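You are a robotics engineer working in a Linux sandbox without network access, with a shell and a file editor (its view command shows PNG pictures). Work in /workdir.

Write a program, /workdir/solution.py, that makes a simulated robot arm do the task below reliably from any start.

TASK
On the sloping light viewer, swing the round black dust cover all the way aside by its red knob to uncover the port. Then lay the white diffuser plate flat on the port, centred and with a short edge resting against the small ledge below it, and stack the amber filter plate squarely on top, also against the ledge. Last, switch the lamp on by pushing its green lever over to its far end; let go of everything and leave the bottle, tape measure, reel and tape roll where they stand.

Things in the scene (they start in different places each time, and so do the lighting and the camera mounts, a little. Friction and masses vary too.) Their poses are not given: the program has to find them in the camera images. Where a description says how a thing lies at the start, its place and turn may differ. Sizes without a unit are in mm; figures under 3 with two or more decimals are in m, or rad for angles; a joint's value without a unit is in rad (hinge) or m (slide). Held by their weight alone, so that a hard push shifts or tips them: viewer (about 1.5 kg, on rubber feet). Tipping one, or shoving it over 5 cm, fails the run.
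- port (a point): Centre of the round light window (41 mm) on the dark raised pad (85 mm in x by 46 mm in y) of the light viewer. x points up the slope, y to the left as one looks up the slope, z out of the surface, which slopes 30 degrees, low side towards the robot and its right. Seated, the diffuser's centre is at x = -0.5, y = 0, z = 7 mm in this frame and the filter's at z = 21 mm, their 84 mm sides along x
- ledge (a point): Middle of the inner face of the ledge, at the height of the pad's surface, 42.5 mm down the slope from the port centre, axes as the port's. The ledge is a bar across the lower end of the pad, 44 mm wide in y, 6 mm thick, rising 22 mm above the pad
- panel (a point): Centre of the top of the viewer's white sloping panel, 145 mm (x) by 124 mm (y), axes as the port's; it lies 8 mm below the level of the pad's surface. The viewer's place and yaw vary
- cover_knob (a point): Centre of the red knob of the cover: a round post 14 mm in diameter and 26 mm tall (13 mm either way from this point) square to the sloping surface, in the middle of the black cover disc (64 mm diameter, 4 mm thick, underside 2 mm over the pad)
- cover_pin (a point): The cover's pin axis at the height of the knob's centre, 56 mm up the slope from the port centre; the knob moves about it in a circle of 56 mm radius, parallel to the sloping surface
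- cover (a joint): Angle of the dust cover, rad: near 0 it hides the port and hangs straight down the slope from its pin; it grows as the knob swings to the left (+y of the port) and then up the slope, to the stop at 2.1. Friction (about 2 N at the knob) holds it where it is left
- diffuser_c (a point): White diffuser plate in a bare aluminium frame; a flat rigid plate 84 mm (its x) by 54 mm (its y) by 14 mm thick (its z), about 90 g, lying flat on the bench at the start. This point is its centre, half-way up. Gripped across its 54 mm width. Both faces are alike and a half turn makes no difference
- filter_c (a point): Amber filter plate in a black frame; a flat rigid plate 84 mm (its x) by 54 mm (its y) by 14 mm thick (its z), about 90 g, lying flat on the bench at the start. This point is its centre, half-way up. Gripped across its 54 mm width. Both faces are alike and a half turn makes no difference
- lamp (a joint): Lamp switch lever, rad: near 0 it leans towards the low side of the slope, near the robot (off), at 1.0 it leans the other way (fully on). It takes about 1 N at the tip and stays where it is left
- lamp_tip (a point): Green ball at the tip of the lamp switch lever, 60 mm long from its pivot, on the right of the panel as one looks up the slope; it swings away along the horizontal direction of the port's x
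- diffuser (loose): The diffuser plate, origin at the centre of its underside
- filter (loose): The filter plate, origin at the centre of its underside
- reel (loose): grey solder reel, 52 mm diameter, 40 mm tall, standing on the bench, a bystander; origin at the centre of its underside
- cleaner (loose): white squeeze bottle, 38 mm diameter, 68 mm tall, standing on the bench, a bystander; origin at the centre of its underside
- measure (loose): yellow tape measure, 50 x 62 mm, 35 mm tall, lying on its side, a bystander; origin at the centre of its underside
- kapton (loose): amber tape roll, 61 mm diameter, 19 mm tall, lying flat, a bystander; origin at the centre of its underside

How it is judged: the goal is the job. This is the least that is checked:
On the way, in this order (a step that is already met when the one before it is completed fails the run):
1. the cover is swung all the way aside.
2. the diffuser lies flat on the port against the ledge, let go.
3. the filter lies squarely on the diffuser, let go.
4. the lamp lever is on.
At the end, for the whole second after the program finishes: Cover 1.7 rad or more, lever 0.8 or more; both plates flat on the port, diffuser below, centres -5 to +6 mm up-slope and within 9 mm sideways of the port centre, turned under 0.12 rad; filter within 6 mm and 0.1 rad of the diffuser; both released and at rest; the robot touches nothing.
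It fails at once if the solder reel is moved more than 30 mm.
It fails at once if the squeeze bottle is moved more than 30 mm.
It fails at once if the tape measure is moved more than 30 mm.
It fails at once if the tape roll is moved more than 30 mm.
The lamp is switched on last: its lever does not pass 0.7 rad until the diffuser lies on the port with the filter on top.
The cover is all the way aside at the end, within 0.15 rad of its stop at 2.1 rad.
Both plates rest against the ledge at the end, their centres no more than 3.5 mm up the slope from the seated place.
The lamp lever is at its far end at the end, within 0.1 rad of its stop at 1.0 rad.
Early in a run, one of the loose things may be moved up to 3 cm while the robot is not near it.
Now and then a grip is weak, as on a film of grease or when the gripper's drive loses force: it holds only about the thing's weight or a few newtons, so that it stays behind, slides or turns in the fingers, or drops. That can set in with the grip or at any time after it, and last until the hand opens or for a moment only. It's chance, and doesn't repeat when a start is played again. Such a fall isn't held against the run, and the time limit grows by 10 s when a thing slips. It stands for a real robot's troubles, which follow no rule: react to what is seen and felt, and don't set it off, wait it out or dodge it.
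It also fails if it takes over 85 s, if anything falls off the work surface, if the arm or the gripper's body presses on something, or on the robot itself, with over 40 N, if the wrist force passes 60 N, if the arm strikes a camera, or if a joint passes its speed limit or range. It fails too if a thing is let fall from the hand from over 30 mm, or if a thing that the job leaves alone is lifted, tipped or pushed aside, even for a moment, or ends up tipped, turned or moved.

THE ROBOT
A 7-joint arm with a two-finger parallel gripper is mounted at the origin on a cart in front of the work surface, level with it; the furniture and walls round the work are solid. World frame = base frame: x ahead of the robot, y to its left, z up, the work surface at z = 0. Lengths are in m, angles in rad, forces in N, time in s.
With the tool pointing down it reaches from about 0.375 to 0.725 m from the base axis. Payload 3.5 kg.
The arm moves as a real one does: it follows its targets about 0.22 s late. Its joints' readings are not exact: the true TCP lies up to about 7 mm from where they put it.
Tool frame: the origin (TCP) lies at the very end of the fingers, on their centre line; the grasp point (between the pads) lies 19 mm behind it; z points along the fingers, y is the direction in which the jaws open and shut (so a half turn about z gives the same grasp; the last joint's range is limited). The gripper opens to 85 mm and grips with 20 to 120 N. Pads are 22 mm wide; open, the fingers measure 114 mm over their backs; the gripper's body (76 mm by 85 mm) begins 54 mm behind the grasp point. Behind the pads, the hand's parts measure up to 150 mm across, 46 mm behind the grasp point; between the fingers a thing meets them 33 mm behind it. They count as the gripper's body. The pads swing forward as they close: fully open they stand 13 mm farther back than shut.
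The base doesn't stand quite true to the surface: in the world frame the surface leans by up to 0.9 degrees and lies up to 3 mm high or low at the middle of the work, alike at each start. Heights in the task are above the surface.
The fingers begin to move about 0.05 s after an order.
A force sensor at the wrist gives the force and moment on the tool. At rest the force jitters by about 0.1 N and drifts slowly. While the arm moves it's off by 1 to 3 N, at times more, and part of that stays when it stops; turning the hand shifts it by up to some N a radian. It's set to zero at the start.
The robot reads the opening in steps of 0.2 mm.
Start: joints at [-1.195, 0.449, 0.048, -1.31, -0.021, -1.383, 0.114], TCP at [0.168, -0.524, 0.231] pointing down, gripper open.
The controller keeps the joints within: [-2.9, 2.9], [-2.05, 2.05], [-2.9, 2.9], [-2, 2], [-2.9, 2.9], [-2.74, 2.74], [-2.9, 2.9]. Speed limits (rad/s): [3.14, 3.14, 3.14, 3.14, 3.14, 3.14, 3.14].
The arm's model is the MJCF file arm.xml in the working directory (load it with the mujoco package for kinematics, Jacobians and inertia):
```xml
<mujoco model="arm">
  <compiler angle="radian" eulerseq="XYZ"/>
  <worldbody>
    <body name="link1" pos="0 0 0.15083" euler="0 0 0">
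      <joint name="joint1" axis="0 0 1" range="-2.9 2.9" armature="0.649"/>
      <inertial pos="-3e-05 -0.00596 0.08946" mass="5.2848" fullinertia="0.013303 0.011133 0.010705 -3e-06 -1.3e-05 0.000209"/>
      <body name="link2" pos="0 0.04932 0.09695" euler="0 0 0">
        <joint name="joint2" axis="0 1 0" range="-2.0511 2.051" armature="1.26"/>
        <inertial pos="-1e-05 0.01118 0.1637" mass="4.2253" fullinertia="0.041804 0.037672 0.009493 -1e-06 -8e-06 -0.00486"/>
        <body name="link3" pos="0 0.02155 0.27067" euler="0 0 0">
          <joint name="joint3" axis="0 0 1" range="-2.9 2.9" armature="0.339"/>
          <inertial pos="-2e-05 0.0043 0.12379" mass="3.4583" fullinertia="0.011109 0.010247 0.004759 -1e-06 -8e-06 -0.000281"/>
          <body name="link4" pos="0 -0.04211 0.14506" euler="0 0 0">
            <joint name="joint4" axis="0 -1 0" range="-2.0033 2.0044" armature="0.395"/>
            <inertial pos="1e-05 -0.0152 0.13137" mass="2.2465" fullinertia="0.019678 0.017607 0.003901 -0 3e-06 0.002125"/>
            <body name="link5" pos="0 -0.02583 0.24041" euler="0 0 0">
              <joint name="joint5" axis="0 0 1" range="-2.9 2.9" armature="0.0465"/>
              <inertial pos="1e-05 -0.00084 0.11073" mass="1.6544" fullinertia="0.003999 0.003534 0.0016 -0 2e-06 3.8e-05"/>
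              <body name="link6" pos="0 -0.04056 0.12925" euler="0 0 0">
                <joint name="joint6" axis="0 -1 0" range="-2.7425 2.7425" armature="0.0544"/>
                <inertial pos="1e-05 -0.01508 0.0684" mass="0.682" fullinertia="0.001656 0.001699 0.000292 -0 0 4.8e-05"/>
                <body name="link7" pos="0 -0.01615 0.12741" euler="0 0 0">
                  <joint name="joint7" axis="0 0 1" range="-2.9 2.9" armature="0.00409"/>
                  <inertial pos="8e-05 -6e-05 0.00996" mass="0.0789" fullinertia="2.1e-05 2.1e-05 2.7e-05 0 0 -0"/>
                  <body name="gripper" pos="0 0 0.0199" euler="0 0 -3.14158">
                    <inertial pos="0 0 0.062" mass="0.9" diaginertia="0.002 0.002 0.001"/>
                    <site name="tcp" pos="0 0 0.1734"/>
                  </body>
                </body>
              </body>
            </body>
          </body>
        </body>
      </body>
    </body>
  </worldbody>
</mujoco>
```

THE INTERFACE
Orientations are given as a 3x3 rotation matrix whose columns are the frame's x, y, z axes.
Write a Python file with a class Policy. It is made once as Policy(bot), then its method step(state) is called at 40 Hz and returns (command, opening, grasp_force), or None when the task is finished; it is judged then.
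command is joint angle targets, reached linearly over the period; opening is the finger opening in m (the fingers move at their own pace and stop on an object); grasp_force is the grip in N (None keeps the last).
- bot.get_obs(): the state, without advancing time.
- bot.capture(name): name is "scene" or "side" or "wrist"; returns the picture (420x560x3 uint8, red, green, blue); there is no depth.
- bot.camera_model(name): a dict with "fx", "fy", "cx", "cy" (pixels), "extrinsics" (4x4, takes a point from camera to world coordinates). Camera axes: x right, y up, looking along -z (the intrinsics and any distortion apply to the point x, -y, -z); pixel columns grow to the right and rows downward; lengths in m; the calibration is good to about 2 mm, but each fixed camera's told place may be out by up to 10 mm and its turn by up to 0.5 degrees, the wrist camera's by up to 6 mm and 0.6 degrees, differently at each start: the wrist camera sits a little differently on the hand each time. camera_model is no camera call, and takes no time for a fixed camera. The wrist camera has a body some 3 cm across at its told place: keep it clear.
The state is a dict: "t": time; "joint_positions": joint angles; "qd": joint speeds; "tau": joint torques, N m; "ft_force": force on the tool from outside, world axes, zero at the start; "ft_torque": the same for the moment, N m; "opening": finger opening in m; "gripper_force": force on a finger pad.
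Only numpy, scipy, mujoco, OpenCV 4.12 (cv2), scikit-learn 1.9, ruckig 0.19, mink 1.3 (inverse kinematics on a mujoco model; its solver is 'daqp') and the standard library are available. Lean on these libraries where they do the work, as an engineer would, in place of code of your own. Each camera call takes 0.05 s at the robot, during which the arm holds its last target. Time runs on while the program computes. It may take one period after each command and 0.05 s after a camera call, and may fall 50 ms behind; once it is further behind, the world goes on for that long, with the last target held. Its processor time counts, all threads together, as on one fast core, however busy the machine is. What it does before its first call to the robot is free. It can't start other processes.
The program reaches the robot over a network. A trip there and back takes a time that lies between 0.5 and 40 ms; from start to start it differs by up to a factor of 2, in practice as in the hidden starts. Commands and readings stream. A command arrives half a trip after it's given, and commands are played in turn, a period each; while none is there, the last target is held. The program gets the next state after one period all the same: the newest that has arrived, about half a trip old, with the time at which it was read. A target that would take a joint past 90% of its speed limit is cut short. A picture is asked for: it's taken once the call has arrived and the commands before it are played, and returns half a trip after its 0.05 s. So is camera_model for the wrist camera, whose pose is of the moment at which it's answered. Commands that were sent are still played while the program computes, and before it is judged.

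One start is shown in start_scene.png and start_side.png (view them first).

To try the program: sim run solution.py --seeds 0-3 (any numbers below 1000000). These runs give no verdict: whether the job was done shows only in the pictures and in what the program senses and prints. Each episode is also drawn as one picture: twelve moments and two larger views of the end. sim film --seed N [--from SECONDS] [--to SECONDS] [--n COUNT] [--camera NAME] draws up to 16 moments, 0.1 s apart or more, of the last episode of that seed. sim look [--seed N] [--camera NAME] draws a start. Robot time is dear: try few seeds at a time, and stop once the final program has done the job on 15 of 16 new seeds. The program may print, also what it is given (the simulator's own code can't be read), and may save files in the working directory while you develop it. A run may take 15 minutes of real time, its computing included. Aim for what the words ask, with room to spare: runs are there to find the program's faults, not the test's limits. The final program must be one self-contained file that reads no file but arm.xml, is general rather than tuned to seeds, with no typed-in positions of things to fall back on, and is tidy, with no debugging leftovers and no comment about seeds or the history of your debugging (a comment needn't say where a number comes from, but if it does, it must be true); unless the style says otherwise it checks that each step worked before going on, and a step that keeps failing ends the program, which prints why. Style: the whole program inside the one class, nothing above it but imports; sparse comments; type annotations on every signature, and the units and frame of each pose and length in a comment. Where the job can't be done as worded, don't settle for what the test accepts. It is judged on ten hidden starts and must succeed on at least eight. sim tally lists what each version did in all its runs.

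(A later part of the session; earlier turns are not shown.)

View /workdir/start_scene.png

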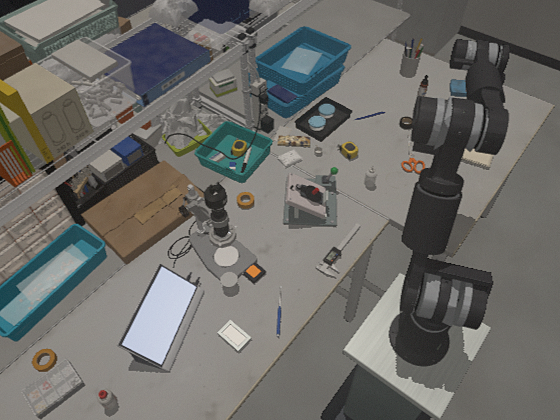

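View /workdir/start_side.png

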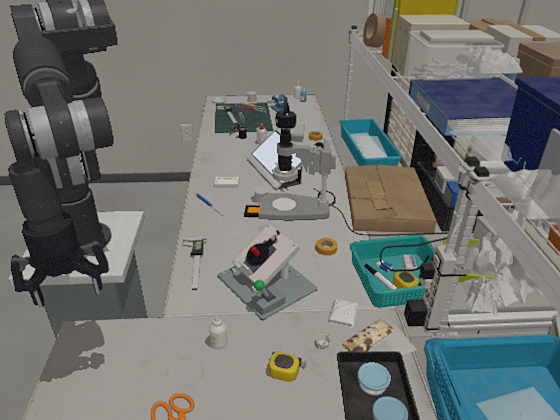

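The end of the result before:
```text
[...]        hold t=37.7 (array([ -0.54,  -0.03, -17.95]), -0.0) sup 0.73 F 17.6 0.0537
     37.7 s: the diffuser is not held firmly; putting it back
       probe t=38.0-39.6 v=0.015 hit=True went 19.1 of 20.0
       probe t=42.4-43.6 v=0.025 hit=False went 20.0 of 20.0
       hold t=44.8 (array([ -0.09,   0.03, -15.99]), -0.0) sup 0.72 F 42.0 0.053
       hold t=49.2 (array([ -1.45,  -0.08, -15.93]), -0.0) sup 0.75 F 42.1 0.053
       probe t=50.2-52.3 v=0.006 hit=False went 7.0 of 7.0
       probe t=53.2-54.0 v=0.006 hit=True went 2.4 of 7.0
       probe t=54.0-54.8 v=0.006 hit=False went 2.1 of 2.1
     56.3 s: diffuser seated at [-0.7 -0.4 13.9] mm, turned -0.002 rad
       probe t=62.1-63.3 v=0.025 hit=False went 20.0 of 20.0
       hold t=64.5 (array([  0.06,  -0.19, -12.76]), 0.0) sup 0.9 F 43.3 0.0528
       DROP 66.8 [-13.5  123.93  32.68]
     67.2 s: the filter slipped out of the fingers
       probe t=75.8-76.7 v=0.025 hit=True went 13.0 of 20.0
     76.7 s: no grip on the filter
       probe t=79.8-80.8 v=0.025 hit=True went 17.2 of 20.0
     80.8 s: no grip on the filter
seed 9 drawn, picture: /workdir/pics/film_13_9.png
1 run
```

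```bash
cd /workdir; sim film --seed 9 --from 66 --to 84 --n 12 --camera wrist;  sim film --seed 9 --from 25 --to 51 --n 12 --camera wrist; ls -t pics | head -3
```

View /workdir/pics/film_13_9.png

```text
picture: /workdir/pics/part_0_9.png
picture: /workdir/pics/part_1_9.png
part_1_9.png
part_0_9.png
film_13_9.png
```

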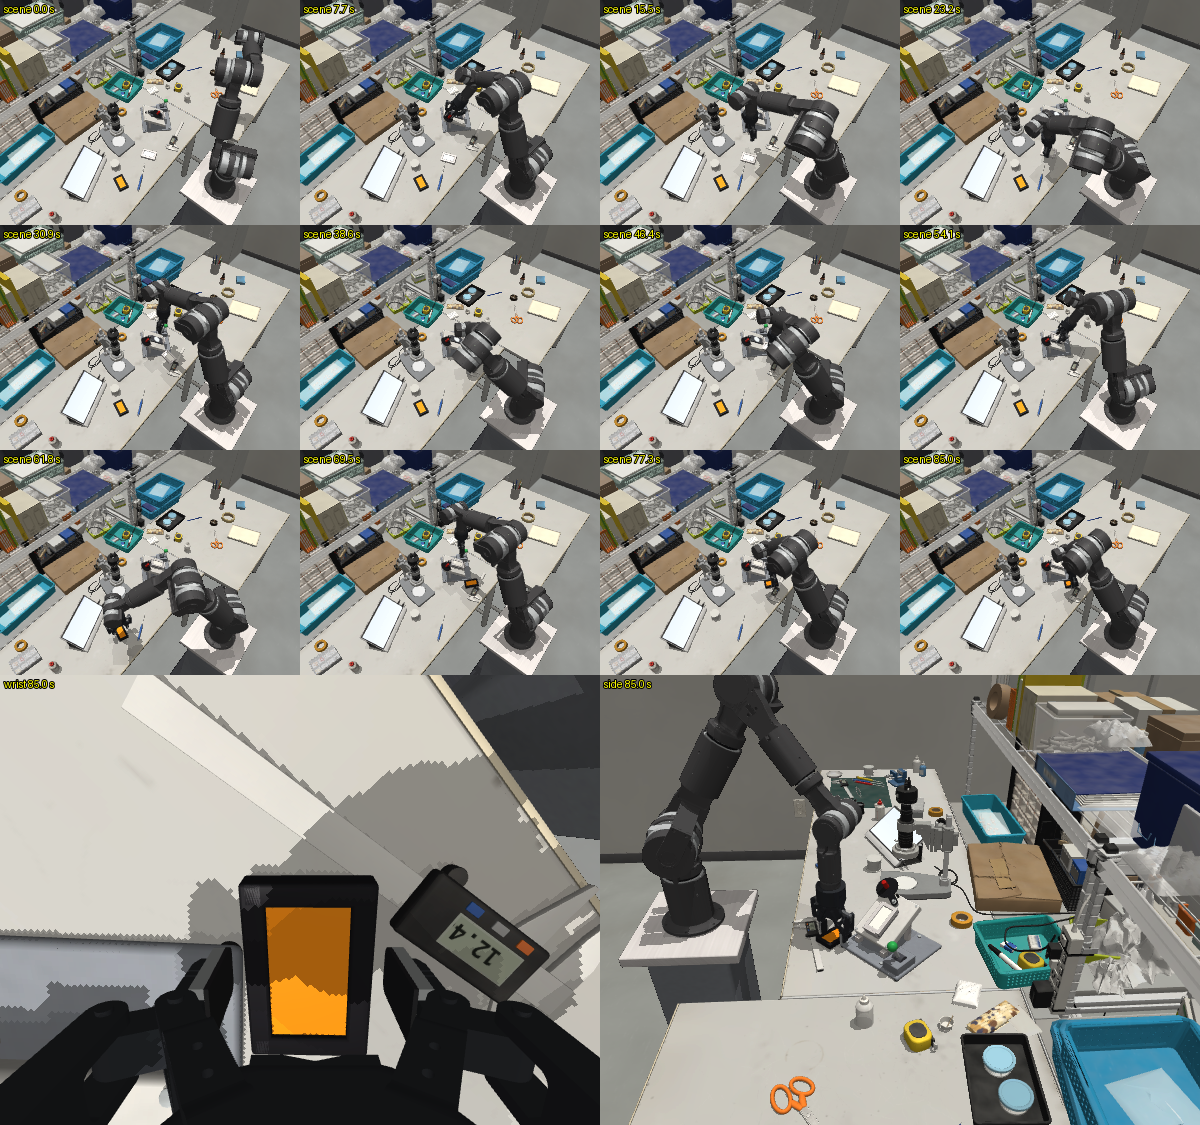

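View /workdir/pics/part_1_9.png

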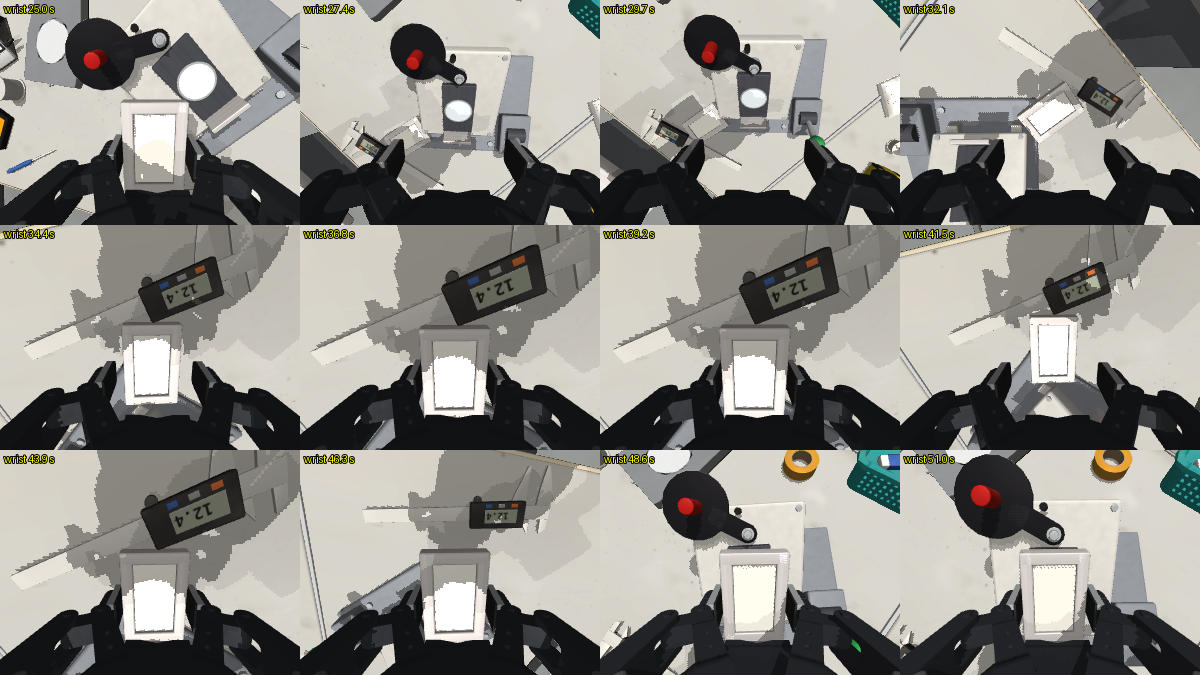

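```bash
cd /workdir; python - <<'E'
import sys;sys.path[:0]=['dev']
from ed import Ed
e=Ed()
e.rep('''        if (yield from self._probe(grasp, 0.025, 8.0)) or not (yield from self._close()):
            self._say(f"no grip on the {name}")
''','''        moment = self.state["ft_torque"]
        if (yield from self._probe(grasp, 0.025, 6.0)):
            self._say(f"a finger is blocked beside the {name}")
            free_side = np.sign((self.state["ft_torque"] - moment) @ grasp[:3, 0])  # along the tool's y
            if plate[2, 3] < 2 * self.PLATE[2]:
                plate = yield from self._drag(plate, grasp, 0.025 * free_side * grasp[:3, 1])
        elif not (yield from self._close()):
            self._say(f"no grip on the {name}")
''')
e.rep('''    def _close(self)''','''    def _drag(self, plate: np.ndarray, grasp: np.ndarray, by: np.ndarray) -> Steps:
        """Slides a plate over the bench by a vector with shut fingertips; returns its new pose. All world, m."""
        top = grasp @ self._shift(0, 0, -self.BITE - self._setback(self.PLATE[1]))
        yield from self._move(top @ self._shift(0, 0, -0.008), 0.08)
        yield from self._settle()
        self.opening = 0.0
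        for _ in range(20):
            yield
        if not (yield from self._probe(top @ self._shift(0, 0, 0.004), 0.008, 2.5)):
            return plate
        yield from self._move(self._shift(*by) @ self._here(), 0.03, stop=self._guard(20.0))
        yield from self._settle()
        yield from self._move(self._here() @ self._shift(0, 0, -0.010), 0.08)
        yield from self._settle()
        return self._shift(*by) @ plate

    def _close(self)''')
e.rep('''        if flat[1] > 0.7:
            return flat''','''        if flat[1] > 0.8:
            return flat''');e.rep("flat[1] + 0.15","flat[1] + 0.1")
e.between("        fits = [self._fit_plate(shot, name, pose, 0.001, 12)","        return [pose for pose, support in sorted",'''        fits = []
        for plane in planes:
            for pose in self._search(shot, name, plane, radius, 0.002)[:2]:
                fits.append(self._fit_plate(shot, name, pose, 0.001, 12))
                if fits[-1][1] > 0.9:
                    return [fits[-1][0]]
''')
e.save()
E
echo "dict(filter=.13)" > dev/plan.txt; sim run dev/drop.py --seeds 9
```

```text
seed 9: stopped at 85.00 s: out of time (85.0 s, 12.69 s of it while the program computed)
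  peaks (forces smoothed over 0.04 s; joint_speed as a share of its limit): {'wrist_N': 17.13, 'joint_speed': 0.68}
  printed:
       probe t=3.8-4.9 v=0.04 hit=False went 27.0 of 27.0
       probe t=8.8-9.8 v=0.004 hit=True went 2.5 of 5.0
     13.0 s: cover aside at 2.09 rad
       probe t=19.8-21.0 v=0.025 hit=False went 20.0 of 20.0
       hold t=22.2 (array([ -0.08,   0.01, -14.52]), 0.0) sup 0.95 F 42.5 0.0528
       hold t=26.4 (array([ -0.24,  -0.17, -14.96]), 0.0) sup 0.95 F 42.5 0.0528
       probe t=27.4-28.6 v=0.006 hit=True went 3.9 of 7.0
       probe t=29.8-30.7 v=0.006 hit=True went 3.1 of 7.0
       probe t=30.7-31.9 v=0.006 hit=False went 2.1 of 2.1
     33.4 s: diffuser seated at [-0.6  0.4 13.7] mm, turned 0.003 rad
       probe t=39.4-40.6 v=0.025 hit=False went 20.0 of 20.0
       hold t=41.8 (array([  0.06,  -0.19, -12.77]), 0.0) sup 0.9 F 43.4 0.0528
       DROP 44.1 [-13.36 124.09  32.66]
     44.5 s: the filter slipped out of the fingers
seed 9 drawn, picture: /workdir/pics/film_14_9.png
1 run
```

```bash
cd /workdir; sim film --seed 9 --from 44 --to 84 --n 16 --camera wrist
```

View /workdir/pics/part_2_9.png

View /workdir/pics/film_14_9.png

```text
picture: /workdir/pics/part_2_9.png
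```

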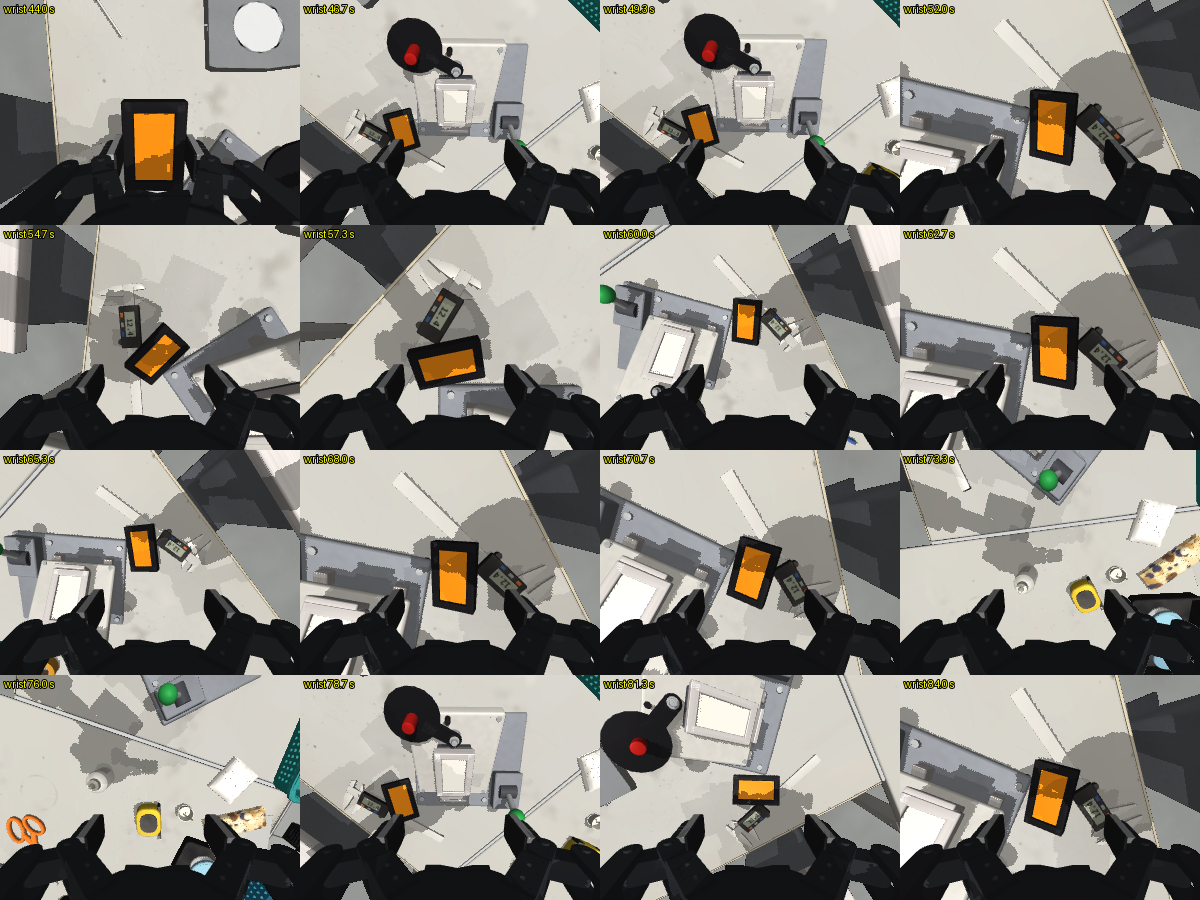

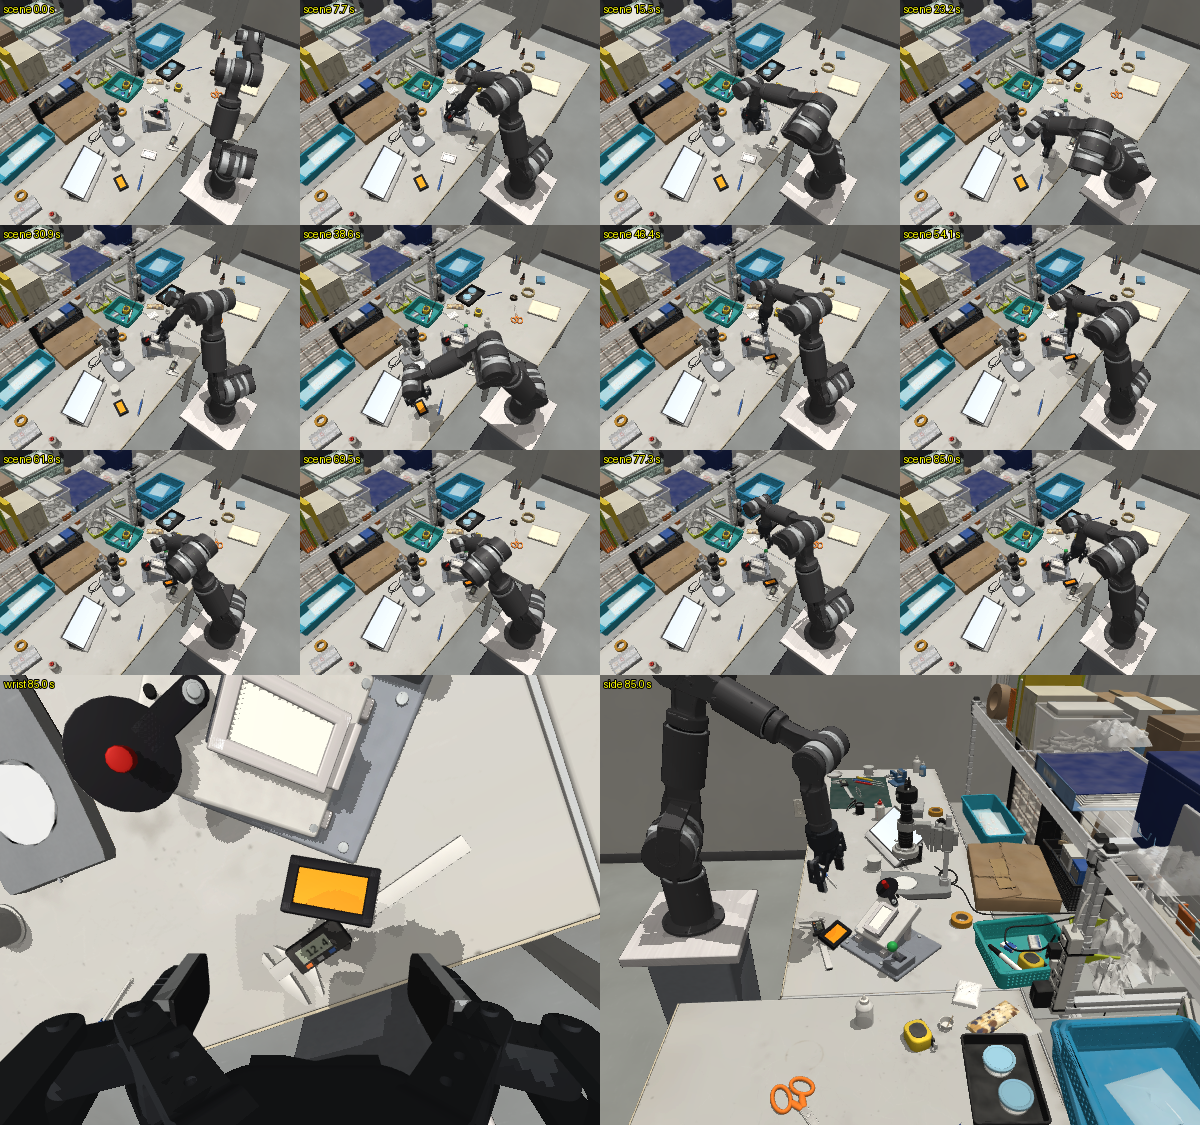

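```bash
cd /workdir; python - <<'E'
import sys;sys.path[:0]=['dev']
from ed import Ed
e=Ed()
e.between('''        Off the slope it prefers''','''    def _drag(''','''        Unless the hand is already there, it prefers the camera up the slope, or else towards the base and
        clear of what stands behind. Close to the base the hand leans outwards a little.
        """
        tool = plate @ self._shift(0, 0, -self.BITE - self._setback(self.PLATE[1])) @ self.FLIP
        here, point = self._here(), tool[:3, 3]
        if np.linalg.norm(here[:3, 3] - point) < 0.08:
            camera_side = here[:3, 0]
        elif plate[:3, 2] @ self.port[:3, 2] > np.cos(0.75 * self.SLOPE):
            camera_side = self.port[:3, 0]
        else:
            camera_side = -point
        axis = np.cross([0, 0, 1], point) / np.hypot(*point[:2])
        for upright in sorted((tool, tool @ self.HALF_TURN), key=lambda pose: -pose[:3, 0] @ camera_side):
            for lean in (0.0, 0.05, 0.1):
                pose = self._shift(*point) @ self._turn(*(lean * axis)) @ self._shift(*-point) @ upright
                if self._solve(pose) is not None:
                    return pose
        return None

''')
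e.rep('''            taken = self._facing(np.linalg.inv(grasp) @ plate)  # plate pose, tool frame, m
''','''            pitch = np.arcsin(grasp[:3, 0] @ plate[:3, 2])  # the pads square the plate in all else
            taken = self.FLIP @ self._shift(0, 0, self.BITE + self._setback(self.PLATE[1])) @ self._turn(y=pitch)
''')
e.between("    def _facing(","    def _level(","")
e.rep('''        seen = self._facing(np.linalg.inv(self.port) @ plate)
''','''        seen = np.linalg.inv(self.port) @ plate
        if seen[0, 0] < 0:
            seen = seen @ self.HALF_TURN
''')
e.rep("[[-0.03, 0.15, 0.035], [-0.02, 0.07, 0.035]]","[[0.0, 0.16, 0.038], [-0.015, 0.07, 0.038]]")
e.rep("        spot = view[:2, 3]\n","        spot = view[:2, 3] * max(1.0, 0.39 / np.linalg.norm(view[:2, 3]))  # within the upright hand's reach\n")
e.save()
E
python dev/mock.py 60 | awk '$2>54 || $6>20 || $12<0.015 || $14<0.008 || /giving/'
cat > /tmp/t10.py <<'E'
import sys;sys.path[:0]=['/workdir/dev']
from off import *
P=Off();P.q=np.array([-1.195,0.449,0.048,-1.31,-0.021,-1.383,0.114]);P.port=P._turn(y=-.52)
for r in(.33,.345,.36,.375,.39,.41):
    o=[]
    for y in np.arange(-1.5,1.6,.3):
        g=P._grasp(P._shift(r,0,.014)@P._turn(z=y));o.append('  --  ' if g is None else '%.2f%s '%(np.arccos(min(1,-g[2,2])),'i' if g[0,0]<0 else 'o'))
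    print(r,*o)
E
python /tmp/t10.py; sed -i 's/^        if r is None:/        if r is None or (st["t"]>84.3 and not hasattr(s,"done")):\n            s.done=1/' dev/rec.py; sim run dev/drop.py --seeds 9
```

```text
0.33 0.05i  0.05i  0.05i  0.05i  0.05i  0.05i  0.05i  0.05i  0.05i  0.05i  0.05i 
0.345 0.00i  0.00i  0.05i  0.00i  0.00i  0.00i  0.00i  0.00i  0.00i  0.00i  0.00i 
0.36 0.00i  0.00i  0.00i  0.00i  0.00i  0.00i  0.00i  0.00i  0.00i  0.00i  0.00i 
0.375 0.00i  0.00i  0.00i  0.00i  0.00i  0.00i  0.00i  0.00i  0.00i  0.00i  0.00i 
0.39 0.00i  0.00i  0.00i  0.00i  0.00i  0.00i  0.00i  0.00i  0.00i  0.00i  0.00i 
0.41 0.00i  0.00i  0.00i  0.00i  0.00i  0.00i  0.00i  0.00i  0.00i  0.00i  0.00i 
seed 9: stopped at 85.00 s: out of time (85.0 s, 5.38 s of it while the program computed)
  peaks (forces smoothed over 0.04 s; joint_speed as a share of its limit): {'wrist_N': 33.99, 'joint_speed': 0.68}
  printed:
       probe t=3.8-4.9 v=0.04 hit=False went 27.0 of 27.0
       probe t=8.8-9.6 v=0.004 hit=True went 1.9 of 5.0
     12.8 s: cover aside at 2.09 rad
       probe t=19.6-20.8 v=0.025 hit=False went 20.0 of 20.0
       hold t=21.9 (array([ -0.06,  -0.01, -14.63]), 0.0) sup 0.95 F 42.5 0.0528
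       hold t=26.2 (array([ -0.15,  -0.16, -15.26]), 0.0) sup 0.95 F 42.5 0.0528
       probe t=27.3-28.6 v=0.006 hit=True went 4.1 of 7.0
       probe t=29.7-30.6 v=0.006 hit=True went 3.1 of 7.0
       probe t=30.6-31.9 v=0.006 hit=False went 2.1 of 2.1
     33.4 s: diffuser seated at [-0.7  0.3 13.7] mm, turned 0.002 rad
       probe t=39.4-40.6 v=0.025 hit=False went 20.0 of 20.0
       hold t=41.8 (array([  0.06,  -0.2 , -12.78]), 0.0) sup 0.9 F 43.4 0.0528
       DROP 44.1 [  0.88 122.42  36.07]
     44.5 s: the filter slipped out of the fingers
       probe t=52.3-53.2 v=0.025 hit=True went 15.8 of 20.0
     53.2 s: a finger is blocked beside the filter
       probe t=54.7-56.0 v=0.008 hit=True went 7.3 of 12.0
       probe t=61.5-61.9 v=0.025 hit=True went 1.8 of 20.0
     61.9 s: a finger is blocked beside the filter
       probe t=63.1-64.5 v=0.008 hit=True went 8.6 of 12.0
       probe t=70.1-71.1 v=0.025 hit=True went 16.4 of 20.0
     71.1 s: a finger is blocked beside the filter
       probe t=72.8-74.3 v=0.008 hit=True went 9.4 of 12.0
       probe t=79.3-79.7 v=0.025 hit=True went 3.2 of 20.0
     79.7 s: a finger is blocked beside the filter
       probe t=81.0-82.6 v=0.008 hit=True went 10.0 of 12.0
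       data/r_2231873.pkl mount [ 0.53 -3.99  3.66] port [ 525.87 -134.53   79.1 ] 0.78 supports [1.0, 0, 0.96, 0.95, 1.0, 0, 0.96, 0.96, 0.95, 0.95, 0.92, 0, 0.98, 0.99, 0.9, 0.83, 1.0, 0.98, 0.99, 1.0]
seed 9 drawn, picture: /workdir/pics/film_15_9.png
1 run
Traceback (most recent call last):
  File "/workdir/dev/mock.py", line 28, in <module>
    c=p.step(dict(t=t,joint_positions=Q[-10],qd=(Q[-10]-Q[-11 if len(Q)>10 else -10])*40,ft_force=np.zeros(3),opening=o,gripper_force=40))
  File "/workdir/solution.py", line 77, in step
    next(self.job)
    ~~~~^^^^^^^^^^
  File "/workdir/solution.py", line 94, in _job
    diffuser = yield from self._install("diffuser", seat)
               ^^^^^^^^^^^^^^^^^^^^^^^^^^^^^^^^^^^^^^^^^^
  File "/workdir/solution.py", line 196, in _install
    plate = yield from self._transfer(name, plate, seat)
            ^^^^^^^^^^^^^^^^^^^^^^^^^^^^^^^^^^^^^^^^^^^^
  File "/workdir/solution.py", line 226, in _transfer
    moment = self.state["ft_torque"]
             ~~~~~~~~~~^^^^^^^^^^^^^
KeyError: 'ft_torque'
```

```bash
cd /workdir; sed -i 's/ft_force=np.zeros(3),/ft_force=np.zeros(3),ft_torque=np.zeros(3),/' dev/mock.py; cat > /tmp/t11.py <<'E'
import sys;sys.path[:0]=['/workdir/dev']
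from off import *
P=Off();d=pickle.load(open('data/r_2231873.pkl','rb'));ims=[]
for i in range(13,20):
    s=d['shots'][i];sh=P.Shot(*s['shot']);f=max([f for f in d['fits'] if f['i']==i],key=lambda f:f['sup']);print(i,s['t'],xyz(f['T']),f['sup']);ims.append(sh.rgb[...,::-1])
sheet(ims[2:],3)
for st,q,o in d['log']:
    if (52.9<st['t']<53.4 or 55.8<st['t']<58.2 or 61.5<st['t']<62.1) and round(st['t']*40)%3==0:
        T=P._fk(st['joint_positions']);print(round(st['t'],2),(st['ft_force']@T[:3,:3]).round(1),(st['ft_torque']@T[:3,:3]).round(2),xyz(T)[:3].round(1),st['joint_positions'].round(2))
E
python /tmp/t11.py
```

View /tmp/m.png

```text
13 38.35 [425.549 319.839  16.44   -0.385  -0.      0.   ] 0.9933992677987828
14 41.7833 [425.217 319.742  34.539   2.757  -0.      0.   ] 0.9010914559387476
15 47.0083 [ 392.698 -138.065   14.884   -1.482   -0.088    0.111] 0.8306875862974649
16 50.8167 [ 393.63  -136.055   19.624   -1.508   -0.014    0.205] 1.0
17 60.1 [ 413.229 -134.446   25.36    -1.555   -0.156    0.18 ] 0.9766504768063925
18 68.7 [ 390.828 -134.624   21.441   -1.575    0.001    0.232] 0.9895711253597433
19 77.8583 [ 413.036 -132.592   26.859   -1.591   -0.085    0.186] 1.0
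52.95 [ 0.  -1.1  0. ] [0.13 0.03 0.02] [ 394.4 -136.1   16.1] [ 0.31  0.67 -0.77 -1.96  0.92 -0.66 -2.68]
53.02 [-0.3 -0.6  0.7] [0.11 0.01 0.01] [ 394.8 -136.1   14.2] [ 0.3   0.67 -0.77 -1.96  0.92 -0.66 -2.68]
53.1 [ 0.  -0.6  0.2] [0.13 0.01 0.01] [ 395.1 -136.1   12.4] [ 0.3   0.68 -0.76 -1.96  0.92 -0.65 -2.68]
53.17 [-0.1 -0.8  0.4] [0.13 0.02 0.02] [ 395.5 -136.1   10.6] [ 0.3   0.68 -0.76 -1.96  0.93 -0.65 -2.69]
53.25 [  3.6   2.6 -26.1] [0.56 0.74 0.18] [ 395.7 -136.2    9.5] [ 0.29  0.68 -0.75 -1.96  0.93 -0.65 -2.69]
53.33 [  3.3   3.9 -32.9] [0.65 0.54 0.09] [ 396.  -135.9    9.2] [ 0.29  0.68 -0.75 -1.96  0.93 -0.64 -2.69]
55.88 [-0.1 -0.6  0.1] [0.12 0.02 0.01] [ 394.1 -136.2   21. ] [ 0.32  0.66 -0.78 -1.96  0.91 -0.67 -2.66]
55.95 [ 0.9  0.1 -5.4] [-0.04  0.14  0.01] [ 394.3 -136.2   20.5] [ 0.31  0.66 -0.78 -1.96  0.91 -0.67 -2.67]
56.02 [  1.5  -0.2 -12.5] [-0.05  0.32 -0.  ] [ 394.5 -136.2   20.2] [ 0.31  0.67 -0.78 -1.96  0.91 -0.67 -2.67]
56.1 [  1.7  -0.1 -11.9] [-0.04  0.35  0.01] [ 394.5 -136.2   20.2] [ 0.31  0.67 -0.78 -1.96  0.91 -0.67 -2.67]
56.17 [  1.9  -0.3 -12. ] [-0.04  0.35  0.01] [ 394.5 -136.2   20.2] [ 0.31  0.67 -0.78 -1.96  0.91 -0.67 -2.67]
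56.25 [  2.3  -2.7 -13. ] [0.4  0.47 0.02] [ 394.6 -136.2   20.2] [ 0.31  0.67 -0.78 -1.96  0.91 -0.67 -2.67]
56.33 [  2.4  -3.3 -10.6] [ 0.51  0.47 -0.  ] [ 394.9 -136.5   20.3] [ 0.31  0.67 -0.78 -1.95  0.9  -0.67 -2.66]
56.4 [  1.4  -4.  -10.4] [0.67 0.27 0.01] [ 396.3 -137.    20.5] [ 0.31  0.67 -0.78 -1.95  0.9  -0.67 -2.66]
56.48 [ 1.3 -4.  -9.1] [0.64 0.31 0.01] [ 397.9 -137.8   20.9] [ 0.31  0.67 -0.78 -1.94  0.9  -0.67 -2.65]
56.55 [ 0.4 -4.  -9.1] [0.7  0.06 0.02] [ 399.9 -138.1   21.3] [ 0.31  0.67 -0.78 -1.94  0.9  -0.68 -2.65]
56.62 [ 0.3 -4.7 -9.9] [ 0.8   0.06 -0.01] [ 401.9 -138.    21.7] [ 0.31  0.68 -0.78 -1.93  0.89 -0.68 -2.64]
56.7 [  0.4  -5.1 -11.9] [0.91 0.08 0.03] [ 403.9 -138.    22.2] [ 0.31  0.68 -0.78 -1.93  0.89 -0.68 -2.64]
56.77 [  0.4  -5.2 -13.4] [0.92 0.06 0.01] [ 406.1 -138.1   22.8] [ 0.32  0.68 -0.78 -1.92  0.89 -0.69 -2.63]
56.85 [  0.2  -5.2 -13.2] [0.93 0.03 0.02] [ 408.3 -138.1   23.4] [ 0.32  0.68 -0.78 -1.92  0.89 -0.69 -2.63]
56.92 [  0.5  -4.7 -13.5] [0.94 0.03 0.01] [ 410.5 -138.    23.8] [ 0.32  0.69 -0.78 -1.91  0.89 -0.69 -2.62]
57.0 [  0.5  -4.8 -13.7] [0.9  0.02 0.01] [ 412.4 -137.9   24.3] [ 0.32  0.69 -0.78 -1.91  0.89 -0.7  -2.62]
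57.08 [  0.5  -4.7 -15.2] [0.89 0.07 0.02] [ 413.9 -137.8   24.6] [ 0.32  0.69 -0.78 -1.9   0.89 -0.7  -2.62]
57.15 [  0.4  -4.  -15.1] [0.82 0.08 0.02] [ 414.8 -137.8   24.8] [ 0.32  0.69 -0.78 -1.9   0.88 -0.7  -2.61]
57.23 [  0.5  -3.5 -14.8] [0.75 0.06 0.  ] [ 415.4 -137.8   25. ] [ 0.32  0.69 -0.78 -1.9   0.88 -0.7  -2.61]
57.3 [  0.4  -3.5 -14.9] [0.72 0.06 0.01] [ 415.7 -137.8   25.1] [ 0.32  0.69 -0.78 -1.9   0.88 -0.7  -2.61]
57.38 [  0.2  -3.3 -14.9] [0.69 0.05 0.03] [ 415.9 -137.8   25.1] [ 0.32  0.69 -0.78 -1.9   0.88 -0.7  -2.61]
57.45 [  0.2  -3.6 -14.7] [0.69 0.06 0.02] [ 416.  -137.8   25.1] [ 0.32  0.69 -0.78 -1.9   0.88 -0.7  -2.61]
57.52 [  0.1  -3.3 -14.8] [0.7  0.07 0.03] [ 416.  -137.7   25.2] [ 0.32  0.69 -0.78 -1.9   0.88 -0.7  -2.61]
57.6 [  0.3  -3.5 -14.8] [0.69 0.07 0.02] [ 416.  -137.7   25.2] [ 0.32  0.69 -0.78 -1.9   0.88 -0.7  -2.61]
57.67 [ -0.2  -3.5 -14.8] [0.69 0.06 0.01] [ 416.1 -137.7   25.2] [ 0.32  0.69 -0.78 -1.9   0.88 -0.7  -2.61]
57.75 [  0.1  -3.4 -14.9] [0.68 0.05 0.01] [ 416.1 -137.8   25.2] [ 0.32  0.69 -0.78 -1.9   0.88 -0.7  -2.61]
57.83 [  0.3  -3.3 -14.7] [0.7  0.05 0.02] [ 416.1 -137.8   25.2] [ 0.32  0.69 -0.78 -1.9   0.88 -0.7  -2.61]
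57.9 [ -0.   -2.5 -10.4] [ 0.49 -0.04  0.01] [ 416.  -137.7   25.3] [ 0.32  0.69 -0.78 -1.9   0.88 -0.7  -2.61]
57.98 [-0.9 -1.7 -2.2] [ 0.25 -0.18  0.01] [ 415.9 -137.    25.9] [ 0.32  0.69 -0.79 -1.9   0.88 -0.7  -2.61]
58.05 [ 0.2 -1.3  0.1] [0.12 0.02 0.01] [ 415.9 -135.6   27.8] [ 0.33  0.69 -0.79 -1.9   0.88 -0.71 -2.61]
58.12 [ 0.  -0.8 -0.1] [0.12 0.02 0.  ] [ 416.1 -135.    30.4] [ 0.34  0.69 -0.8  -1.89  0.88 -0.71 -2.6 ]
61.58 [ 0.3 -0.6  0.1] [0.09 0.11 0.02] [ 412.4 -133.6   31.3] [ 0.54  0.76 -0.9  -1.93  0.83 -0.62 -2.42]
61.65 [ 0.1 -0.8 -0.2] [0.09 0.12 0.02] [ 412.3 -133.7   31.1] [ 0.54  0.76 -0.9  -1.93  0.83 -0.62 -2.42]
61.73 [ 0.1 -0.7 -0.2] [0.09 0.13 0.01] [ 412.3 -133.8   31. ] [ 0.54  0.76 -0.9  -1.93  0.83 -0.62 -2.42]
61.8 [ 0.1 -0.6 -0.9] [0.08 0.18 0.  ] [ 412.5 -134.2   30.7] [ 0.54  0.76 -0.9  -1.93  0.83 -0.62 -2.42]
61.88 [ 0.6 -1.3 -5.6] [ 0.    0.27 -0.03] [ 412.7 -134.5   29.9] [ 0.54  0.76 -0.9  -1.93  0.84 -0.62 -2.42]
61.95 [  0.   -3.  -12.6] [-0.01  0.22 -0.01] [ 413.  -135.    28.7] [ 0.53  0.76 -0.89 -1.93  0.84 -0.62 -2.43]
62.02 [-0.3 -2.4 -9.9] [0.02 0.15 0.  ] [ 413.  -135.6   28.2] [ 0.53  0.76 -0.89 -1.93  0.84 -0.61 -2.43]
```

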